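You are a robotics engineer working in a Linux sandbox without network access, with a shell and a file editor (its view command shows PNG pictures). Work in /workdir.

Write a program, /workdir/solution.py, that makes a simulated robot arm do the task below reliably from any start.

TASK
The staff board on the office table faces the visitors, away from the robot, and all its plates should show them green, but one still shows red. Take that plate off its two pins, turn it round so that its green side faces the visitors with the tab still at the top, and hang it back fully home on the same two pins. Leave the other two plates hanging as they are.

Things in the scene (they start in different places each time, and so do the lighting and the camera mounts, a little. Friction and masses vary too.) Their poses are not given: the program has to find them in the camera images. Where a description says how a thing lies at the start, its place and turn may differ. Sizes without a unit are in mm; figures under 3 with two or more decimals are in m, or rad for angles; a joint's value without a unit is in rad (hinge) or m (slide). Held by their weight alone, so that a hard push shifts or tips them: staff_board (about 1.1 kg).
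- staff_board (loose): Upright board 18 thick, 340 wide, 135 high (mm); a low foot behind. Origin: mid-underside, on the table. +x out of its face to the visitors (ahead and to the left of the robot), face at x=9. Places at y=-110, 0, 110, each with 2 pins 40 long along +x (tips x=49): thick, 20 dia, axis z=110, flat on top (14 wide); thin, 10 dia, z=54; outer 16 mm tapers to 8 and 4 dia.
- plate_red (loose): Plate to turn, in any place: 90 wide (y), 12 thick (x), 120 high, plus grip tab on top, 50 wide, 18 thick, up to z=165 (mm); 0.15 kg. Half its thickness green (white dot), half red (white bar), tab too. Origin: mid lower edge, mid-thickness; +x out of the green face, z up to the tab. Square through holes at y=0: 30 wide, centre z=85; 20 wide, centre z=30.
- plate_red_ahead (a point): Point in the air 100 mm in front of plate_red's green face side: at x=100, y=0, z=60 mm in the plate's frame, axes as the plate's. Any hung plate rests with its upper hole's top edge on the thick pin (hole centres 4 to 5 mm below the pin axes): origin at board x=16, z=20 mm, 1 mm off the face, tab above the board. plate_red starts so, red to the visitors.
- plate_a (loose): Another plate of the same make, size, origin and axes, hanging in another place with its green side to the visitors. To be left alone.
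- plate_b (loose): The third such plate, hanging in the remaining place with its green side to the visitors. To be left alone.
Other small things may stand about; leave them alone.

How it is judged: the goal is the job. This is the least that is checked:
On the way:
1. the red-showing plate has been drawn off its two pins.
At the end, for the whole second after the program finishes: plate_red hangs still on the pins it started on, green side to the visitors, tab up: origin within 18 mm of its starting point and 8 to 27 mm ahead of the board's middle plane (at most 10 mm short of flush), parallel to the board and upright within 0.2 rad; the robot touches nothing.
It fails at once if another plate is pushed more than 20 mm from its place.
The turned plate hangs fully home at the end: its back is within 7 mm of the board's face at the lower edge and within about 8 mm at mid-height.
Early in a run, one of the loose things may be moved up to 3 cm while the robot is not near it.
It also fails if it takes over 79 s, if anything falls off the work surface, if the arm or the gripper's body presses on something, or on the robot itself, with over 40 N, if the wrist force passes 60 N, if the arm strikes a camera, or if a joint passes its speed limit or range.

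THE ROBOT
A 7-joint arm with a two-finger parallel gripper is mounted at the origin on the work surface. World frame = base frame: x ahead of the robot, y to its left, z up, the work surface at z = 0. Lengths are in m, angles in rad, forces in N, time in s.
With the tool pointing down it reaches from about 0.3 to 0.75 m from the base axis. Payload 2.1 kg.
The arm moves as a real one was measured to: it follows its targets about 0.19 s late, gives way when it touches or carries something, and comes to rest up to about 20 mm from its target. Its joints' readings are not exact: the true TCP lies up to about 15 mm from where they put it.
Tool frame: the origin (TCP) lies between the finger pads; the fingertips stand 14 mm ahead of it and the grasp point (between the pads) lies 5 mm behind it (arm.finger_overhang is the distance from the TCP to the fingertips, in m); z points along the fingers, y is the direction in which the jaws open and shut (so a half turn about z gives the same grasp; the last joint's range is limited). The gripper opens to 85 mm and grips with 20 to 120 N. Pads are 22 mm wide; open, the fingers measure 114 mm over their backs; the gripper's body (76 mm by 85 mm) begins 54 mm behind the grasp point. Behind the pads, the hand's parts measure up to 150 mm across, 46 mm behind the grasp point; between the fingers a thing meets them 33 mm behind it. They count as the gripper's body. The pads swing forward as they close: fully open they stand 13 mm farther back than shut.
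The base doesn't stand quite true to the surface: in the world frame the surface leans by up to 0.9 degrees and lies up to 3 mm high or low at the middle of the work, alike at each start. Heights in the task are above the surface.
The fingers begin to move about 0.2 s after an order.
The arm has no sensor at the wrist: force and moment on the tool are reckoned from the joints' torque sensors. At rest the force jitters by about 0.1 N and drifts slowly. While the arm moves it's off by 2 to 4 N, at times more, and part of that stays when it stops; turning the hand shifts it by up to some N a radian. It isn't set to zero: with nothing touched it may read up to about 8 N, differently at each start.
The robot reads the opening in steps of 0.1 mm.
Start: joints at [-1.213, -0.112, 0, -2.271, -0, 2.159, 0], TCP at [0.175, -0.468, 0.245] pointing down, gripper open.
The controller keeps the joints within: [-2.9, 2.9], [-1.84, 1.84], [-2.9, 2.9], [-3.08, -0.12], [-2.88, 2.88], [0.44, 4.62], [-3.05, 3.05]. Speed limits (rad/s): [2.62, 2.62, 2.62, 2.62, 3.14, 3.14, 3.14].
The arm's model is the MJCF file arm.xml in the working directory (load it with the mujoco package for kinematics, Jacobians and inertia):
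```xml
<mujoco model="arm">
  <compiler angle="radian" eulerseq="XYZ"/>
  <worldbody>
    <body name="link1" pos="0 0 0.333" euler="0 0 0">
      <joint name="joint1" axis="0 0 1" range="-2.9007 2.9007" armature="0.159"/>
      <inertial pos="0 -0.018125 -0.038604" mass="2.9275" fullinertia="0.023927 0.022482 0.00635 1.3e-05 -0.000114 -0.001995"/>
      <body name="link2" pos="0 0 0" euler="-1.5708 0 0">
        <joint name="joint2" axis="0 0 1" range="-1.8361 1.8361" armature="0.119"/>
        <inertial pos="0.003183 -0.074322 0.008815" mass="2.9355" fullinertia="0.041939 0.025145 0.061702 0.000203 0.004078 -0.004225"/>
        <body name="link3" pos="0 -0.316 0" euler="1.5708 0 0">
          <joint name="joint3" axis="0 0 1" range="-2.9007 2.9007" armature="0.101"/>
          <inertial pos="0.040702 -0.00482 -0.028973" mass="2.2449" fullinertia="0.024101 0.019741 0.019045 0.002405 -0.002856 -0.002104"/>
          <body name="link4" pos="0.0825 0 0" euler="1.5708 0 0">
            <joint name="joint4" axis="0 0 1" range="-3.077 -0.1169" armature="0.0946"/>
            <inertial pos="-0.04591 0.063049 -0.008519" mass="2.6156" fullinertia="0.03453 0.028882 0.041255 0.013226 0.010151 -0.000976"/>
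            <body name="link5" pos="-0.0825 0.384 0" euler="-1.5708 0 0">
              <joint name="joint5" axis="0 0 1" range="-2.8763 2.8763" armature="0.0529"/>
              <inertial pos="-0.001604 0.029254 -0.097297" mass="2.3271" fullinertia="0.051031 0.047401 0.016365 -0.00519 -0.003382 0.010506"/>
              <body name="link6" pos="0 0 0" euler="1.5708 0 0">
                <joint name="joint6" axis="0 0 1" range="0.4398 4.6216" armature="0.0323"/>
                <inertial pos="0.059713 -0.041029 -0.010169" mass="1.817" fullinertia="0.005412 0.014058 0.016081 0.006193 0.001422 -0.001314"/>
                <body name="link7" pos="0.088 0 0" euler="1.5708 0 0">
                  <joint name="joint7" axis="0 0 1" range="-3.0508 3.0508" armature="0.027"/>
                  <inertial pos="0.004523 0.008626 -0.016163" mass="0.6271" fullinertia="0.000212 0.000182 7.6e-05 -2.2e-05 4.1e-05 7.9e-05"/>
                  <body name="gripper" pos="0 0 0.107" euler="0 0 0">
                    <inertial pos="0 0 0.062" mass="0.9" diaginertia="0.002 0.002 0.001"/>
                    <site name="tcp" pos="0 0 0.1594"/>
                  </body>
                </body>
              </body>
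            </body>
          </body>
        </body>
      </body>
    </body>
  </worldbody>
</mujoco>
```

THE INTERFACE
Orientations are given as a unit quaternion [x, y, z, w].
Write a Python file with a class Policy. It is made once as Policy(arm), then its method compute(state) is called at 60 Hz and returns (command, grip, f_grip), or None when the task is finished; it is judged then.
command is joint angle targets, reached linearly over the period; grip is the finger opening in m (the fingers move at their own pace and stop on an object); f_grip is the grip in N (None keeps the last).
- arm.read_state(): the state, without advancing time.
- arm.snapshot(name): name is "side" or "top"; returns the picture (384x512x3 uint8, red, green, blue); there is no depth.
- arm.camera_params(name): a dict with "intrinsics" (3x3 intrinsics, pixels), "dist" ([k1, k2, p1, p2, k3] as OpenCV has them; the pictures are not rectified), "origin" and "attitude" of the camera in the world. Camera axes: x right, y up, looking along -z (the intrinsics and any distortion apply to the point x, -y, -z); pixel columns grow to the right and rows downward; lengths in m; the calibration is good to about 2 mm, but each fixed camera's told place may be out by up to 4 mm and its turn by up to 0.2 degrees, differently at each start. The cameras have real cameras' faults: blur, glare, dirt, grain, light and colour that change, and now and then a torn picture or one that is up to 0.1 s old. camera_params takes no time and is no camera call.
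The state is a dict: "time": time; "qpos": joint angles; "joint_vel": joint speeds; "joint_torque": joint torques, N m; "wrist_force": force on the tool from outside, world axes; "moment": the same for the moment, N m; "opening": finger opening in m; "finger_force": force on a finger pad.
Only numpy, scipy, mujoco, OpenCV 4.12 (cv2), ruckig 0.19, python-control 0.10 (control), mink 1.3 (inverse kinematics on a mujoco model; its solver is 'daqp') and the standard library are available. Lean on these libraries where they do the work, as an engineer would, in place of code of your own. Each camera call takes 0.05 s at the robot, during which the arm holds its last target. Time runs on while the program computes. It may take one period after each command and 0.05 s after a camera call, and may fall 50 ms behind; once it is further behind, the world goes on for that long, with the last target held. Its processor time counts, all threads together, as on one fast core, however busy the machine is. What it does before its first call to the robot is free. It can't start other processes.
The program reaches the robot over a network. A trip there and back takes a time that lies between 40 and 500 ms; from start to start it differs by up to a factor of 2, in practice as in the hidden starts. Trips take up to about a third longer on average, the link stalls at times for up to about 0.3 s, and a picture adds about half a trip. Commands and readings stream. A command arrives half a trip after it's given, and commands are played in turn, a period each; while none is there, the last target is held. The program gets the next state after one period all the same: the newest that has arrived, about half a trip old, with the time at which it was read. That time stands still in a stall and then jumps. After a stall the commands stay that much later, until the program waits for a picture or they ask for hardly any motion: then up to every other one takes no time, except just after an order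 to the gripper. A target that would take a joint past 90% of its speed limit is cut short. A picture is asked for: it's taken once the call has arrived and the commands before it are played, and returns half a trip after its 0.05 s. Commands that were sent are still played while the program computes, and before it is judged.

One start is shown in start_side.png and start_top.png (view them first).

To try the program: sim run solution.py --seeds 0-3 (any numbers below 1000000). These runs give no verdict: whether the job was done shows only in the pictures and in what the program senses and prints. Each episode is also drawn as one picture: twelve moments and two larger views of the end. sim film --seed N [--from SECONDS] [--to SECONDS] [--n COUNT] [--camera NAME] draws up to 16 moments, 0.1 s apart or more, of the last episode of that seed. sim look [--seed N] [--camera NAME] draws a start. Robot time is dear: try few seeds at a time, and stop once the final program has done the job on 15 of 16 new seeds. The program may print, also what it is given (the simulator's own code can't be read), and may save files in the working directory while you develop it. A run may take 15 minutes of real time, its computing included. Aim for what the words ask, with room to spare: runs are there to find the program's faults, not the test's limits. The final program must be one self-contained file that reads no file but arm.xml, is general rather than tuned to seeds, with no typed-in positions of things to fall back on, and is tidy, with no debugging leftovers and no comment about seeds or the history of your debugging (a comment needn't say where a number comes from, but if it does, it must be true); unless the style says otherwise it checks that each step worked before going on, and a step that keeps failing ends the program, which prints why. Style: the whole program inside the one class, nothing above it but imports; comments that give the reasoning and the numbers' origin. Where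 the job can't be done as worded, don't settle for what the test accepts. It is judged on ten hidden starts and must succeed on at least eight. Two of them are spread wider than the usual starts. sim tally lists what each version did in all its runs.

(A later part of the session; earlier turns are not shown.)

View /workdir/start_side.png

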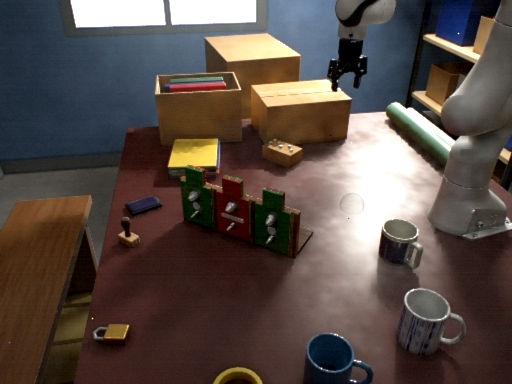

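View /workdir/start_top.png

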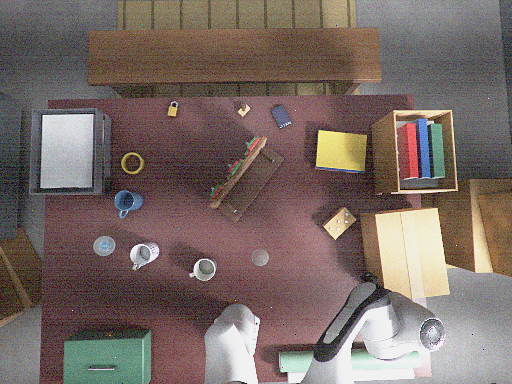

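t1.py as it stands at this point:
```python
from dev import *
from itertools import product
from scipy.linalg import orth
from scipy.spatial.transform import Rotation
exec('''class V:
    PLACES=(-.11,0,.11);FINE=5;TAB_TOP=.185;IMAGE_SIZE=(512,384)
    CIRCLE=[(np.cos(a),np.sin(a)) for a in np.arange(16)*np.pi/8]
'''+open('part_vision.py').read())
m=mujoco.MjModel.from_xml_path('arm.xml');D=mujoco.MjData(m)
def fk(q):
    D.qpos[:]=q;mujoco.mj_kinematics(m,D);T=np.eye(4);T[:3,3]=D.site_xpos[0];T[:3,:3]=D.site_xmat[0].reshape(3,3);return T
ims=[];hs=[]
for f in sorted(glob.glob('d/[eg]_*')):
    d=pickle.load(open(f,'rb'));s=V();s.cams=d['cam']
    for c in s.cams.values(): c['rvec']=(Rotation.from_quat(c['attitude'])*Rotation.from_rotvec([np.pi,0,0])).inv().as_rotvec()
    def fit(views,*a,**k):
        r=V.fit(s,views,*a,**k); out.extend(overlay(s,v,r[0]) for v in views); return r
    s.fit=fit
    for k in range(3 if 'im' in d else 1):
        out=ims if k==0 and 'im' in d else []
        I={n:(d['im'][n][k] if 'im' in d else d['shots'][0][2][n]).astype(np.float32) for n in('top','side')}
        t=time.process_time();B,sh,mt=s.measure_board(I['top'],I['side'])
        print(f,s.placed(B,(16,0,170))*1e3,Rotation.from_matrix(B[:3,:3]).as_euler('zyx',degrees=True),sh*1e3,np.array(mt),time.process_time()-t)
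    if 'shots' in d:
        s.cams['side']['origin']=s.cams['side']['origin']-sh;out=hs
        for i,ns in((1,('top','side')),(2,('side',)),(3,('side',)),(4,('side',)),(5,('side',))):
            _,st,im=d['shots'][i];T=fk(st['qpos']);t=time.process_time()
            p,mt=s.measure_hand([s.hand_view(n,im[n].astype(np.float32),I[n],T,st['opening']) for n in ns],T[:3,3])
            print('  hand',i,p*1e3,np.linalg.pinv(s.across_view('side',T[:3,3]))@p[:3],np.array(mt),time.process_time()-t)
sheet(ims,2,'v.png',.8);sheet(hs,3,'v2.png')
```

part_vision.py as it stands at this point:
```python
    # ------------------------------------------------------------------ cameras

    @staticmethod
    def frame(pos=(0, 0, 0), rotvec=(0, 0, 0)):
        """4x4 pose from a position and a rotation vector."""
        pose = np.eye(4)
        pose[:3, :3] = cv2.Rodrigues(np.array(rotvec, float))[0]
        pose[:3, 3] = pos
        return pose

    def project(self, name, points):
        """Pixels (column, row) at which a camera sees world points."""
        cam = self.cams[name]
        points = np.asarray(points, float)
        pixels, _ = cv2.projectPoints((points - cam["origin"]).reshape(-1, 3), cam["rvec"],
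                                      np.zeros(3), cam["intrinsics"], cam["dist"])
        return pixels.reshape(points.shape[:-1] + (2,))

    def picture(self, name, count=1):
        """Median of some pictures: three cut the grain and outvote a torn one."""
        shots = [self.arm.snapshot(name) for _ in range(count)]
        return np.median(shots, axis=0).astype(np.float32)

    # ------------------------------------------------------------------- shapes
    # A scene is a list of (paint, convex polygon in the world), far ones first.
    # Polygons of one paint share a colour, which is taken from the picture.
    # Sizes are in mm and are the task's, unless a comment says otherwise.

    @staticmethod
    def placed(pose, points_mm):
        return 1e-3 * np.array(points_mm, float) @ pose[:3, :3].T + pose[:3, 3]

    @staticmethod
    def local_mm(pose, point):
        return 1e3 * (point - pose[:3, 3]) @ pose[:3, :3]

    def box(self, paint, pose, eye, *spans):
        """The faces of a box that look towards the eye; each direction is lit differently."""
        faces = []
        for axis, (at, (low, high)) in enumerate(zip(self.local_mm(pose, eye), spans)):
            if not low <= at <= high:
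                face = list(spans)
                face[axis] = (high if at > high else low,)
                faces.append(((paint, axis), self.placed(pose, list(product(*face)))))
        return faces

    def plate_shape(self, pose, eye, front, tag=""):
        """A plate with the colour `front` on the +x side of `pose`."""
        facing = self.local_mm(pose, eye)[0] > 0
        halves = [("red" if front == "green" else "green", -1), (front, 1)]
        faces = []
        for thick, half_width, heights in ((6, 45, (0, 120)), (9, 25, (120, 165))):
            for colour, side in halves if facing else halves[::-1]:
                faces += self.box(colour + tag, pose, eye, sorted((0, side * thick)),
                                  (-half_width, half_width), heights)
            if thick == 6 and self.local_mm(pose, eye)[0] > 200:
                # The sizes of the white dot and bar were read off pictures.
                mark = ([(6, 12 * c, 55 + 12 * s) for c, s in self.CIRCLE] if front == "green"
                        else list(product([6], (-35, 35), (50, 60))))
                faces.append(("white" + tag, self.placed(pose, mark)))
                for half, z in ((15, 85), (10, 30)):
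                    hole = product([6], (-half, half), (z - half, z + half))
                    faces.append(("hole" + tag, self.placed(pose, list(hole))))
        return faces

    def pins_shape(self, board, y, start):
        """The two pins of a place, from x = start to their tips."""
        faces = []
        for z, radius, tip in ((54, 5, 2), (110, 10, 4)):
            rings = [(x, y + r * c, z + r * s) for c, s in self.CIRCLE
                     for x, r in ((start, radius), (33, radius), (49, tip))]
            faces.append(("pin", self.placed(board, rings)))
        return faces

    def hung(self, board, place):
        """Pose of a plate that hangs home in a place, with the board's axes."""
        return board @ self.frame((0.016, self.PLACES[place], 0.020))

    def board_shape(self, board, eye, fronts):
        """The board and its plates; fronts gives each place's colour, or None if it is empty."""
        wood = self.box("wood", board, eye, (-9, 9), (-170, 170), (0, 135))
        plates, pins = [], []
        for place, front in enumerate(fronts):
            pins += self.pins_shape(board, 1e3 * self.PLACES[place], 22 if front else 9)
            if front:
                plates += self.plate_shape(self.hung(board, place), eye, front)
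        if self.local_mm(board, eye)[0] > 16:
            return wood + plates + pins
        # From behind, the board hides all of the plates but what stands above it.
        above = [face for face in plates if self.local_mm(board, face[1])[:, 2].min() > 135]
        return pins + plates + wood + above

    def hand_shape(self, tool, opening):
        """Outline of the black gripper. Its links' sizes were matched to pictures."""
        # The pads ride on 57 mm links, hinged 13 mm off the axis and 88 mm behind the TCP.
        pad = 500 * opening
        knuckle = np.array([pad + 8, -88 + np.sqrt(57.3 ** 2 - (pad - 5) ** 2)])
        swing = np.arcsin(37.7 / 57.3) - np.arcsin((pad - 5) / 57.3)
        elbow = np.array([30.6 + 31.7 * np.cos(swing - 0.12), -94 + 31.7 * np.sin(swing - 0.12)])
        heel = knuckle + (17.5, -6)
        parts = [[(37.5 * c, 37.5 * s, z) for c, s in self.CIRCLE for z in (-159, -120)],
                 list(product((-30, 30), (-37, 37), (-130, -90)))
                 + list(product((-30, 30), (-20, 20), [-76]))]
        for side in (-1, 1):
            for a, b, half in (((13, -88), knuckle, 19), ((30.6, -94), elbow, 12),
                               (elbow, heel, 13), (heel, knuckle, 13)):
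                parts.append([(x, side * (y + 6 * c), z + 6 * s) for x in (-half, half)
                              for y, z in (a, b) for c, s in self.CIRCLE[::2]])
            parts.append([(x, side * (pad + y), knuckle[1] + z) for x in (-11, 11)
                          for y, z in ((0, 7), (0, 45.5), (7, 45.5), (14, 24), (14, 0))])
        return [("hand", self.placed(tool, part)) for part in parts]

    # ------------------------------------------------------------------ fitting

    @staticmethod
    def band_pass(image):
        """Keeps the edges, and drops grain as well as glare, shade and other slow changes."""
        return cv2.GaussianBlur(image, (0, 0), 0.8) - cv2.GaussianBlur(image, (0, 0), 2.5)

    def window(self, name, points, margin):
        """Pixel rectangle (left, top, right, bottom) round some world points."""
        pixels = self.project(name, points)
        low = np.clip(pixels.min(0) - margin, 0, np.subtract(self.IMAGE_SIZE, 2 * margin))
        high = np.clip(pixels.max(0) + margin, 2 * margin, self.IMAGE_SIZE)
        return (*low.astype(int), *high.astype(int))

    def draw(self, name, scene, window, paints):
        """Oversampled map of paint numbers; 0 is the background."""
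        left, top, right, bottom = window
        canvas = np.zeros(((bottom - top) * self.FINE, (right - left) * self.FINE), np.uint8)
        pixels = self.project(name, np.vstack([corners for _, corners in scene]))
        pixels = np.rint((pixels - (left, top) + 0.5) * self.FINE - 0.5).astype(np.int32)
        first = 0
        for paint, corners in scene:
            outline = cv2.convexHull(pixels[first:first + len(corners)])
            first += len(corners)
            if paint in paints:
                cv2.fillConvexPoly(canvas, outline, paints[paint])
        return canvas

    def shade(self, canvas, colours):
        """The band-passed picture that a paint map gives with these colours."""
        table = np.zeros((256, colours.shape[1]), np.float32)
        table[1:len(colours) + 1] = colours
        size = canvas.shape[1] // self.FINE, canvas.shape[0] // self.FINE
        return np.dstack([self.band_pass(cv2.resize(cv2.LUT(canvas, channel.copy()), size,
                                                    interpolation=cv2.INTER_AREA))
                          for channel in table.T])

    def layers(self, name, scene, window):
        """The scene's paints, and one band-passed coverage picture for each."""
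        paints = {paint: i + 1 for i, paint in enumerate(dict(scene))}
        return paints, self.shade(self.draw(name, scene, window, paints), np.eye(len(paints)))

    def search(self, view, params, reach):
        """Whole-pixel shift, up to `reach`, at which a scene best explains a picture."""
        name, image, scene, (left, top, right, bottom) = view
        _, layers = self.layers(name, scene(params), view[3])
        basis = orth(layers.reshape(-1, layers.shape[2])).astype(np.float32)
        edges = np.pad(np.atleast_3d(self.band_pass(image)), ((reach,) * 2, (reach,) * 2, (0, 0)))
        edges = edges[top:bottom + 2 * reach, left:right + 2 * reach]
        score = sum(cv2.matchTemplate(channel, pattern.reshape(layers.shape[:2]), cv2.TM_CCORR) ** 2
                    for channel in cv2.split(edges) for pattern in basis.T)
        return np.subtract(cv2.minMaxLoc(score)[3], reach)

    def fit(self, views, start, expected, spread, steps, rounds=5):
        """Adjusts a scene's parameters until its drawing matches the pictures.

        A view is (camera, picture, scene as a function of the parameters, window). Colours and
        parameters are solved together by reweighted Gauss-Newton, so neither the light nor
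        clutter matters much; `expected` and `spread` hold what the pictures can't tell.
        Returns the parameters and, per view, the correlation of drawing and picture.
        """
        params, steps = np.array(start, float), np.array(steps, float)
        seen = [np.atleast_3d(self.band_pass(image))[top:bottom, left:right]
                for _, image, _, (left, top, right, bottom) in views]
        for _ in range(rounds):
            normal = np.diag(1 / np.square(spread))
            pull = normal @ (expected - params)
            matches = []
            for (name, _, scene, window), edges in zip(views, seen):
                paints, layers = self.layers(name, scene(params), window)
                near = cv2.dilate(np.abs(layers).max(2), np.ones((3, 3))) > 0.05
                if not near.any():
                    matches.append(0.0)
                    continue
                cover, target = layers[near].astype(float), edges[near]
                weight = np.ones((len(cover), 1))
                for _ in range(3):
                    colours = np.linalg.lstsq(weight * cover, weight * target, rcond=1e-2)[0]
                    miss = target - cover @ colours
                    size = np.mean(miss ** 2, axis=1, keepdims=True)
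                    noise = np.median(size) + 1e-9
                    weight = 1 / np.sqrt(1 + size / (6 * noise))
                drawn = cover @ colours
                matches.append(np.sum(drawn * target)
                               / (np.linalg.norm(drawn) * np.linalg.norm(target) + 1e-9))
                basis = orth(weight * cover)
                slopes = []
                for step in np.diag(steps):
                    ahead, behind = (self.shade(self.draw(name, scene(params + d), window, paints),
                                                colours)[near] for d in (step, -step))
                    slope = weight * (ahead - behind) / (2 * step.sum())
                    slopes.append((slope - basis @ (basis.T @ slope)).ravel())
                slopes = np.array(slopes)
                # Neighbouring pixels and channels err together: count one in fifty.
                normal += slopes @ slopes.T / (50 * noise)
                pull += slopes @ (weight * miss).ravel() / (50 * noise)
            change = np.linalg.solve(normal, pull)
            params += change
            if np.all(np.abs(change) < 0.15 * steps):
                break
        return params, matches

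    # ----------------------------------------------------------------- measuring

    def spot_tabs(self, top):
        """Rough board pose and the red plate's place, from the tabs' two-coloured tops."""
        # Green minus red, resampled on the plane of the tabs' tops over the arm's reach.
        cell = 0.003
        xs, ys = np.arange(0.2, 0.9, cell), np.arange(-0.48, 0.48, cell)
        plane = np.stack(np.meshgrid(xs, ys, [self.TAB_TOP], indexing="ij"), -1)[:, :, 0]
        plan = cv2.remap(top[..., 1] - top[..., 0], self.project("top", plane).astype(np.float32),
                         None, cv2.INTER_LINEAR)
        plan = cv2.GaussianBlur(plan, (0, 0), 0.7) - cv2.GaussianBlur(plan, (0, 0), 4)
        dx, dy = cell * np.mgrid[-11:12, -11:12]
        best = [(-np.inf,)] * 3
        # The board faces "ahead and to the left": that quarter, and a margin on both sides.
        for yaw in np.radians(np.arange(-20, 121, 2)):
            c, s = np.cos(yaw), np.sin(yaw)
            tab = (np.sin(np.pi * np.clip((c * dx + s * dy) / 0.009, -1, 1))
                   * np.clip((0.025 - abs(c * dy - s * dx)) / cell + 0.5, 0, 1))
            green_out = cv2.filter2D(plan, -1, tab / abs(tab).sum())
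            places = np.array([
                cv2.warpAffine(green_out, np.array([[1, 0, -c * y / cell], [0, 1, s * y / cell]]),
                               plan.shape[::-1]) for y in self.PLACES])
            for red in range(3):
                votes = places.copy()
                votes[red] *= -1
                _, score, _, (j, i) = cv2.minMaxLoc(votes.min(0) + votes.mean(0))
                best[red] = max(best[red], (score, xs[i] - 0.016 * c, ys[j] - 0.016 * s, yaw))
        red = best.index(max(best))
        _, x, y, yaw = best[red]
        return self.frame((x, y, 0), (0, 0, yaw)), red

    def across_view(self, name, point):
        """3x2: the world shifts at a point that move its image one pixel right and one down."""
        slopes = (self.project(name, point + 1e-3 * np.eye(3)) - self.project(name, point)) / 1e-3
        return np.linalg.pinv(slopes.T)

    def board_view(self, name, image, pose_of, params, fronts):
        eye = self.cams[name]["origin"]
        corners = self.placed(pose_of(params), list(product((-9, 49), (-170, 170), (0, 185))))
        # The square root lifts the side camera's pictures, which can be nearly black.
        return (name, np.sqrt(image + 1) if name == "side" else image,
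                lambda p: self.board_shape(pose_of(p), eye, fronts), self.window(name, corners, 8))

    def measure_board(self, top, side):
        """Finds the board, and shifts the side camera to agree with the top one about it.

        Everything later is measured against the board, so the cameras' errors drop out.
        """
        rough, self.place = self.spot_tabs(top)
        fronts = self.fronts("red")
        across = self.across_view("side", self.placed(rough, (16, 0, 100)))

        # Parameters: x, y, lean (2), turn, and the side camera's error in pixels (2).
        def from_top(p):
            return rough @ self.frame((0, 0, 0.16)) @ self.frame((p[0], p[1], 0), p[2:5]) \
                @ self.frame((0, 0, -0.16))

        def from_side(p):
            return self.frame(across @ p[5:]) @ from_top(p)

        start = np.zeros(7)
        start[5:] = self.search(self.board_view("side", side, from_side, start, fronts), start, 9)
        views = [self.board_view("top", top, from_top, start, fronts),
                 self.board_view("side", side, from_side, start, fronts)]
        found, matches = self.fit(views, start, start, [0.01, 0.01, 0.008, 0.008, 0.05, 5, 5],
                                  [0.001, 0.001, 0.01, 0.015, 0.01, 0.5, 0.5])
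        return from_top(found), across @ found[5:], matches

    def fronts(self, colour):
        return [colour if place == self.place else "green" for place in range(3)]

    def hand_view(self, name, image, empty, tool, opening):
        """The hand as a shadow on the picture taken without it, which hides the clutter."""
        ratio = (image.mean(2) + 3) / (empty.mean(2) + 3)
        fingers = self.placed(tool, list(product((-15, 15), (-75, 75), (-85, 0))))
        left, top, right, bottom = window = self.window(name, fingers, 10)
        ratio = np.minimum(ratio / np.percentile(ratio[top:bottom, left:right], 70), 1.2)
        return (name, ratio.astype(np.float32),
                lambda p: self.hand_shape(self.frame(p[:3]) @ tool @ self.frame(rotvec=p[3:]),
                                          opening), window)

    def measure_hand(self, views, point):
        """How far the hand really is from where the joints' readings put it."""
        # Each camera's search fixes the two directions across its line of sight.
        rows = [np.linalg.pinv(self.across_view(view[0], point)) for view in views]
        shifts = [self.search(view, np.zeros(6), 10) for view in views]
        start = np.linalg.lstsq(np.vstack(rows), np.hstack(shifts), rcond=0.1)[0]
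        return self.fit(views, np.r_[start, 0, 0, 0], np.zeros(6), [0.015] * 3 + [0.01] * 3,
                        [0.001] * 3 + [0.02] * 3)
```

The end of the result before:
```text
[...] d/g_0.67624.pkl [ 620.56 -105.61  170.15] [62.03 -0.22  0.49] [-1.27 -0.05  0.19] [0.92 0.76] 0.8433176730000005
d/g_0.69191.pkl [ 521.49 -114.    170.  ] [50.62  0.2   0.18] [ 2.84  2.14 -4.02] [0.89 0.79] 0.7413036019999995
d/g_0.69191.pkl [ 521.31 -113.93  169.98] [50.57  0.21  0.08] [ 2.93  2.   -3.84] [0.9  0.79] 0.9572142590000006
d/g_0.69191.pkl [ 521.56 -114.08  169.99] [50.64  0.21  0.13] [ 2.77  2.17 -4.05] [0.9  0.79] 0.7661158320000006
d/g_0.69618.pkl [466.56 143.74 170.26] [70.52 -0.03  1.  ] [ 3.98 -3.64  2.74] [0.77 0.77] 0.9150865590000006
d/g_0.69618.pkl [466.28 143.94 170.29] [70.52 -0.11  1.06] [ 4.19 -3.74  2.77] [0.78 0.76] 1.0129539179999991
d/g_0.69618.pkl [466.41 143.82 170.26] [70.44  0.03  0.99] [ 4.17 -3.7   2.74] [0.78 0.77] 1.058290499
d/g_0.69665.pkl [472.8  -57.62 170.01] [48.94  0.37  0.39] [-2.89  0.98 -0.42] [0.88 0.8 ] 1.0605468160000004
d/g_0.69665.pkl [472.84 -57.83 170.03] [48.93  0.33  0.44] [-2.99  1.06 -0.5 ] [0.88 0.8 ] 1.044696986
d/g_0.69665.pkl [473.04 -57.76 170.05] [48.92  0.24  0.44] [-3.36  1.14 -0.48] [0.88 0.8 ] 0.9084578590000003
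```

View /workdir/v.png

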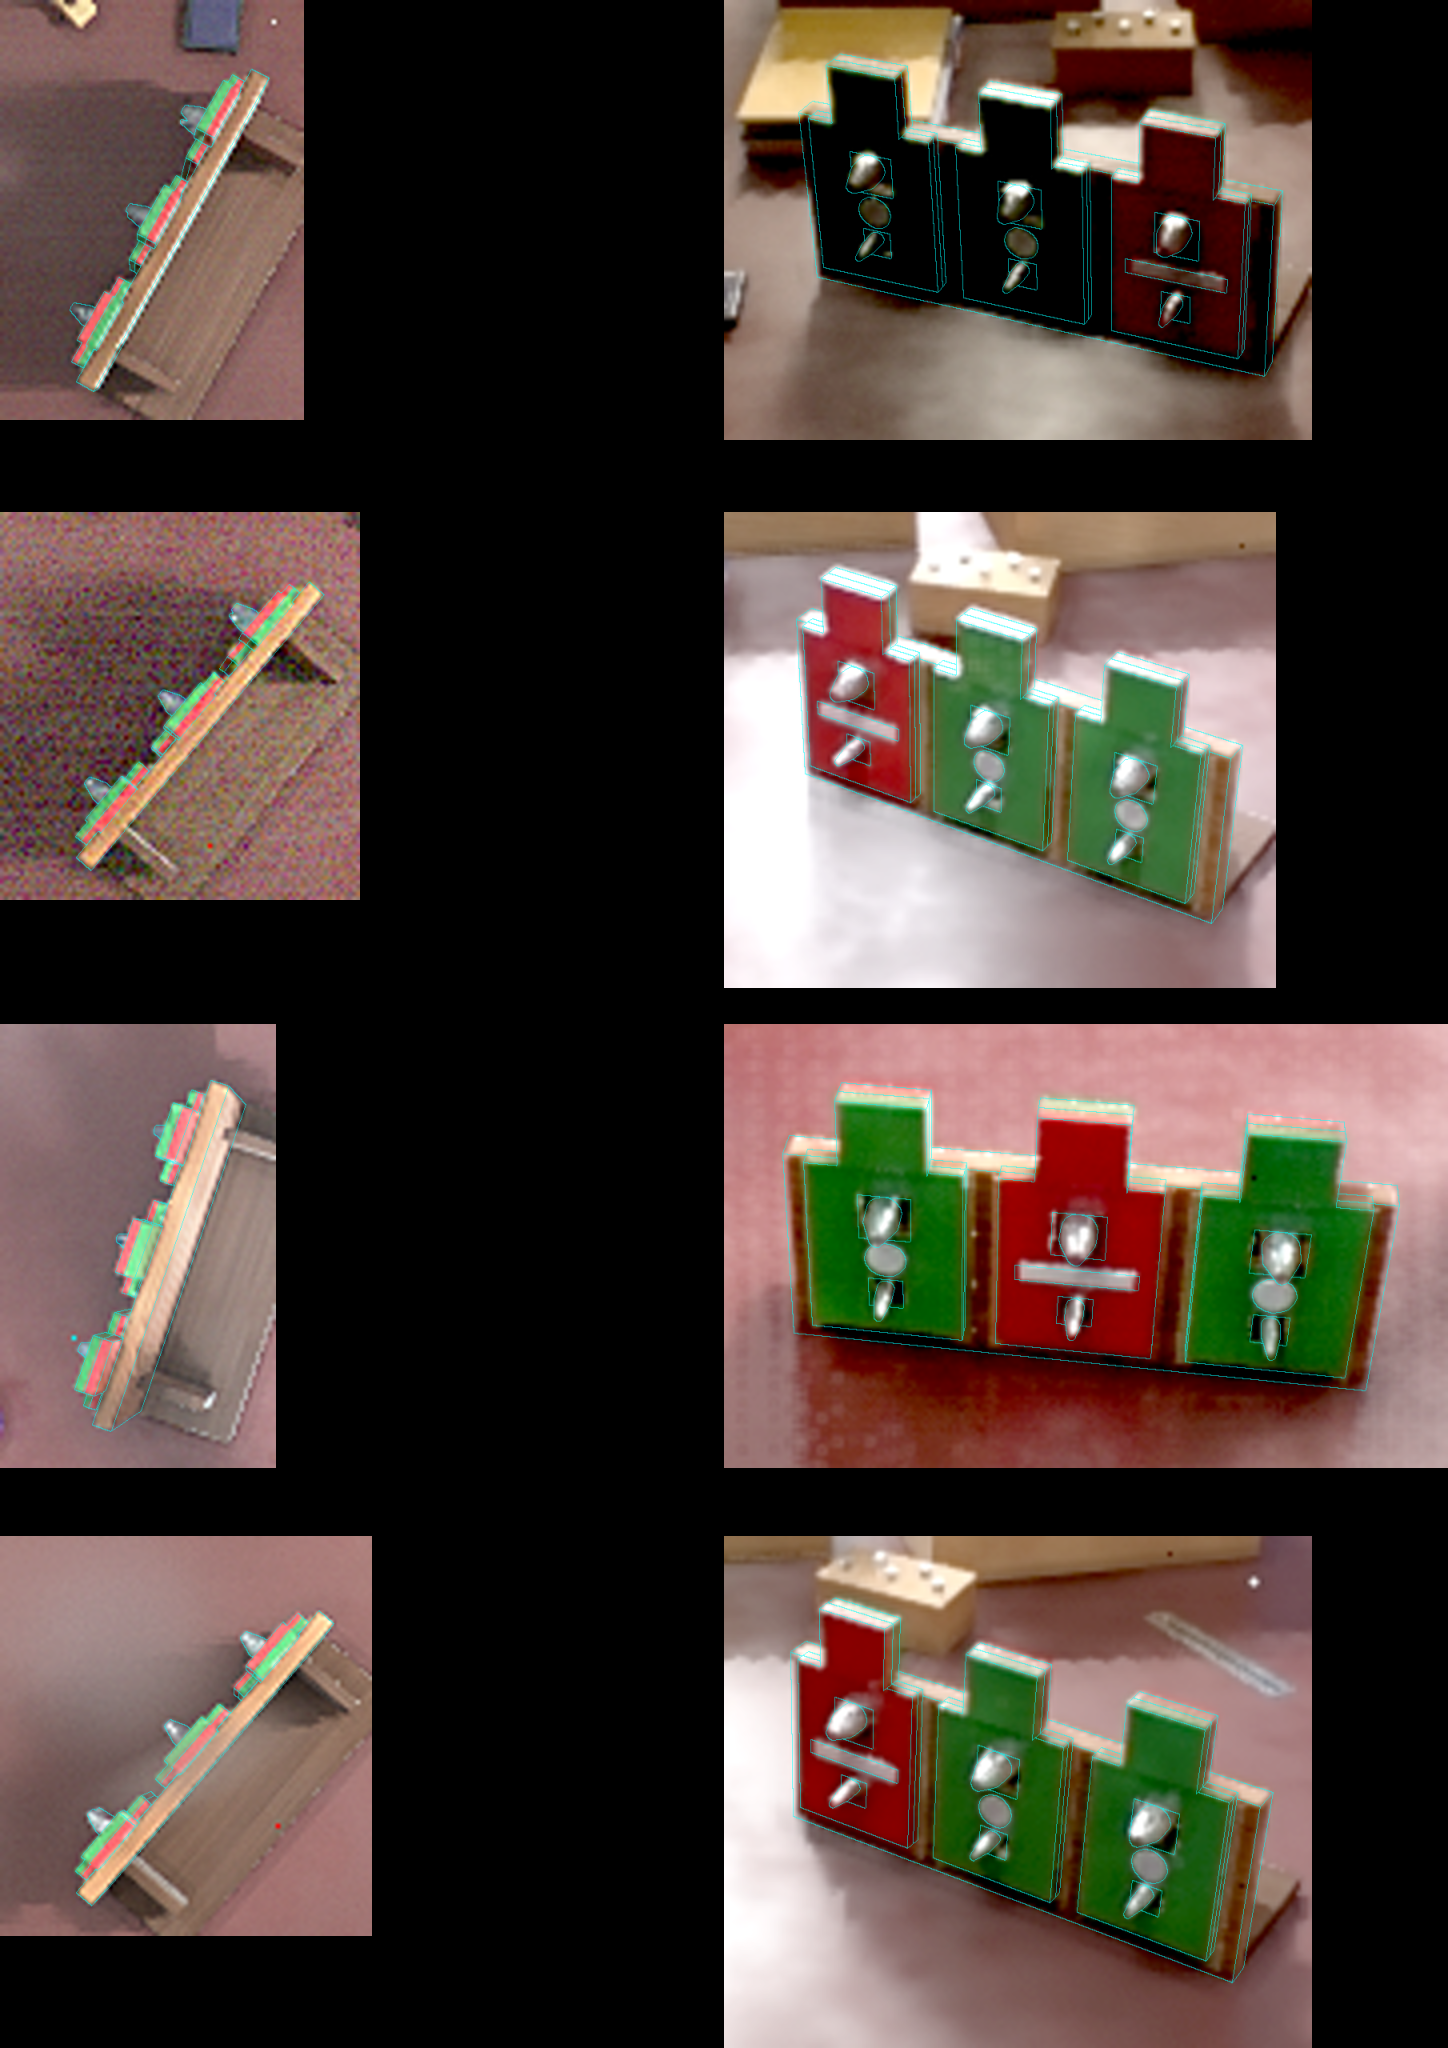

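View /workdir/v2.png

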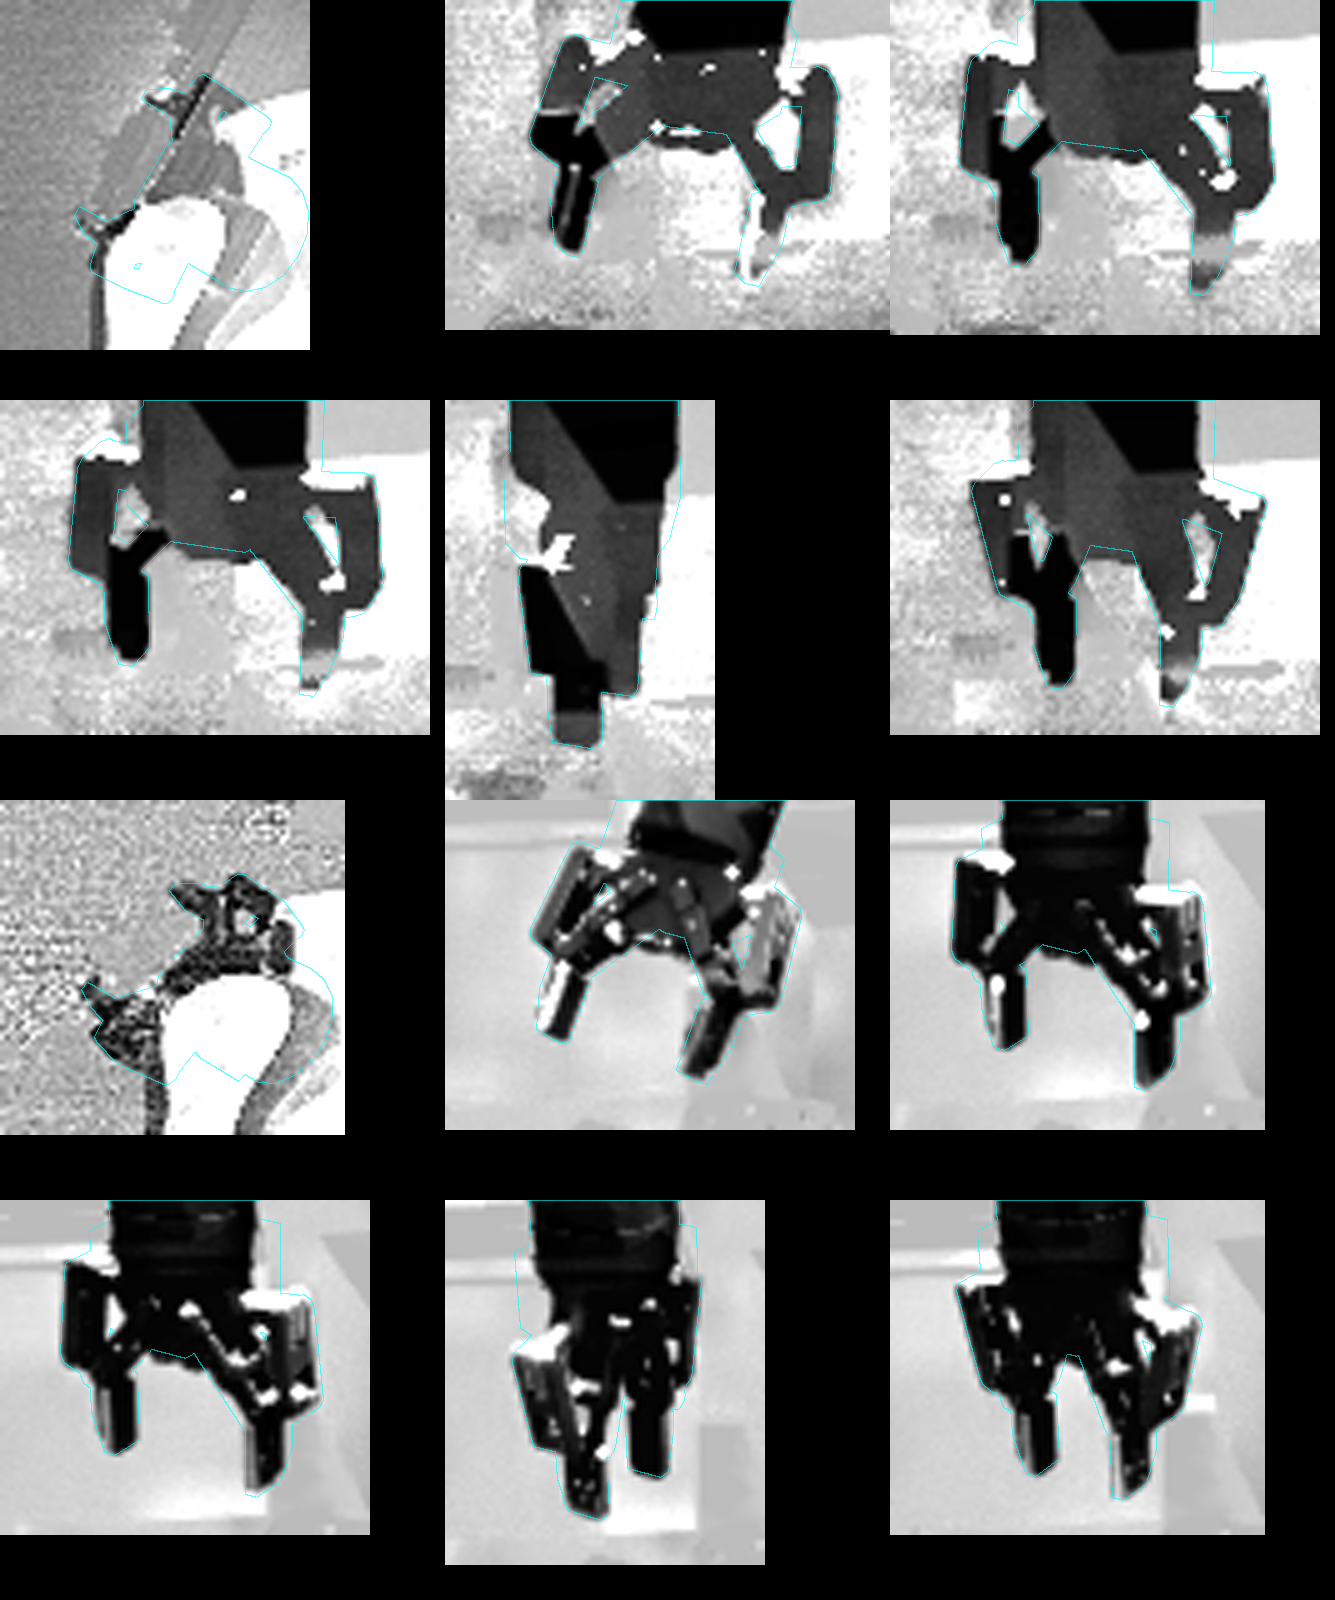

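```bash
cd /workdir; python - <<'E'
s=open('part_vision.py').read()
a=s.index('    def hand_shape');b=s.index('    # ------------------------------------------------------------------ fitting')
s=s[:a]+'''    def hand_shape(self, tool, eye, opening):
        """The black gripper. Its links' sizes were checked against pictures."""
        # The pads ride on 57 mm links, hinged 13 mm off the axis and 88 mm behind the TCP.
        pad = 500 * opening
        swing = np.arcsin((pad - 5) / 57.3)
        knuckle = np.array([pad + 8, -88 + 57.3 * np.cos(swing)])
        elbow = np.array([30.6 + 31.7 * np.cos(0.6 - swing), -94 + 31.7 * np.sin(0.6 - swing)])
        heel = knuckle + (17.5, -6)
        body = [(37.5 * c, 37.5 * s, z) for c, s in self.CIRCLE for z in (-159, -105)]
        faces = [("hand", body + list(product((-27, 27), (-21, 21), [-74])))]
        near = np.copysign(1, self.local_mm(tool, eye)[1])
        for side in (-1, 1):
            finger = [("hand", [(x, side * (y + r * c), z + r * s) for x in (-half, half)
                                for y, z in ends for c, s in self.CIRCLE[::2]])
                      for *ends, half, r in (((13, -88), knuckle, 19, 5.5), (elbow, heel, 12, 5.5),
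                                             (heel, knuckle, 12, 6), ((30.6, -94), elbow, 12, 6))]
            finger.append(("hand", [(x, side * (pad + y), knuckle[1] + z) for x in (-11, 11) for y, z
                                    in ((0, 7), (0, 45.5), (7, 45.5), (14, 24), (14, 0))]))
            # The top of the first link and the face of the far pad can catch the light.
            finger.append(("shine", [(x, side * y, z - 6) for x in (-12, 12)
                                     for y, z in ((37, -94), elbow + (3, 0))]))
            if side != near:
                finger.append(("pad", list(product((-11, 11), [side * pad], knuckle[1] + (7, 45.5)))))
            faces = faces + finger if side == near else finger + faces
        return [(paint, self.placed(tool, corners)) for paint, corners in faces]

'''.replace("knuckle[1] + (7, 45.5)","np.add(knuckle[1], (7, 45.5))")+s[b:]
a=s.index('    def hand_view');b=s.index('    def measure_hand')
s=s[:a]+'''    def hand_view(self, name, image, empty, tool, opening):
        fingers = self.placed(tool, list(product((-15, 15), (-75, 75), (-85, 0))))
        left, top, right, bottom = window = self.window(name, fingers, 10)
        import os
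        if os.environ.get('M')=='ratio':
            ratio = (image + 5) / (cv2.GaussianBlur(empty,(0,0),.5) + 5)
            ratio = np.minimum(ratio / np.percentile(ratio[top:bottom, left:right], 70), 1.5)
        else: ratio=np.sqrt(image+1)
        eye = self.cams[name]["origin"]
        return (name, ratio.astype(np.float32),
                lambda p: self.hand_shape(self.frame(p[:3]) @ tool @ self.frame(rotvec=p[3:]),
                                          eye, opening), window)

'''+s[b:]
open('part_vision.py','w').write(s)
E
sed -i 's/\[eg\]_/e_/' t1.py; M=ratio OMP_NUM_THREADS=1 python t1.py;OMP_NUM_THREADS=1 python t1.py
```

View /workdir/v2.png

```text
d/e_0.67624.pkl [ 620.27 -105.48  170.15] [62.04 -0.23  0.5 ] [-0.91 -0.09  0.23] [0.92 0.76] 0.7472516849999999
  hand 1 [12.37 22.02  9.5  -3.81 -0.63  1.39] [-3.47  0.77] [0.19 0.14] 0.17023183499999983
  hand 2 [-2.69  7.26 -4.62 10.83  3.58  4.09] [1.54 2.99] [0.72] 0.09317904599999993
  hand 3 [-2.45  8.14 -3.56 11.46 -2.09  2.83] [1.51 2.76] [0.74] 0.0927035060000001
  hand 4 [ -3.81  -0.03  -7.51  -3.07 -14.45   0.27] [1.51 2.74] [0.51] 0.08270625299999979
  hand 5 [ -3.09   8.8   -4.48 -12.29   5.15  -5.08] [1.8 3.2] [0.69] 0.09253919499999985
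d/e_0.69191.pkl [ 521.49 -114.    170.  ] [50.62  0.2   0.18] [ 2.84  2.14 -4.02] [0.89 0.79] 0.7378122669999998
  hand 1 [ 3.32  1.66 -5.84  1.29  6.14  6.7 ] [-1.13  2.32] [0.41 0.59] 0.17355266800000013
  hand 2 [  0.1   -5.07 -11.76  10.79   5.32  -8.79] [-0.13  3.19] [0.74] 0.08559703299999999
  hand 3 [ 0.41 -1.26 -9.23  1.09 -1.27 -8.36] [-0.12  2.98] [0.75] 0.08452768300000013
  hand 4 [ 1.8   1.08 -8.89  1.65  0.98  5.25] [-0.56  3.26] [0.71] 0.08432122100000017
  hand 5 [  0.28  -8.73 -14.18  -3.06  -2.6  -23.15] [-0.28  3.49] [0.77] 0.08585970300000012
d/e_0.67624.pkl [ 620.27 -105.48  170.15] [62.04 -0.23  0.5 ] [-0.91 -0.09  0.23] [0.92 0.76] 0.7608330719999999
  hand 1 [-0.41 -2.   -5.54 -8.03  1.61 -0.26] [-0.02  1.68] [0.26 0.5 ] 0.161970132
  hand 2 [-2.13  7.28 -3.96  8.19  3.27  1.43] [1.32 2.76] [0.67] 0.0863128230000001
  hand 3 [-2.25  5.99 -4.55  9.41  1.78 -0.18] [1.27 2.74] [0.68] 0.08554163299999984
  hand 4 [ -5.14 -10.7  -12.47  -3.07 -10.6   -1.16] [1.34 2.65] [0.48] 0.07672274899999998
  hand 5 [-1.95  9.81 -4.62 -7.82  4.36 -7.21] [1.39 3.46] [0.57] 0.08456209199999987
d/e_0.69191.pkl [ 521.49 -114.    170.  ] [50.62  0.2   0.18] [ 2.84  2.14 -4.02] [0.89 0.79] 0.7444854069999998
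  hand 1 [ 3.56  3.74 -4.96  2.8   5.46  2.26] [-1.16  2.36] [0.45 0.47] 0.165434195
  hand 2 [  0.48  -3.08 -10.35   4.7    5.85  -7.4 ] [-0.21  3.04] [0.69] 0.08305445199999983
  hand 3 [  0.21  -3.05 -10.34   5.37  -0.29 -12.46] [-0.1   3.07] [0.68] 0.08382137099999998
  hand 4 [  1.54  -6.09 -11.5   -0.1   -2.34   4.81] [-0.68  3.  ] [0.59] 0.08285310999999984
  hand 5 [  0.29  -3.71 -11.51  -3.77   3.84 -19.08] [-0.13  3.37] [0.7] 0.08259582200000004
Traceback (most recent call last):
  File "/workdir/t1.py", line 30, in <module>
    sheet(ims,2,'v.png',.8);sheet(hs,3,'v2.png')
    ~~~~~^^^^^^^^^^^^^^^^^^
  File "/workdir/dev.py", line 11, in sheet
    h=max(i.shape[0] for i in ims);w=max(i.shape[1] for i in ims)
ValueError: max() iterable argument is empty
Traceback (most recent call last):
  File "/workdir/t1.py", line 30, in <module>
    sheet(ims,2,'v.png',.8);sheet(hs,3,'v2.png')
    ~~~~~^^^^^^^^^^^^^^^^^^
  File "/workdir/dev.py", line 11, in sheet
    h=max(i.shape[0] for i in ims);w=max(i.shape[1] for i in ims)
ValueError: max() iterable argument is empty
```

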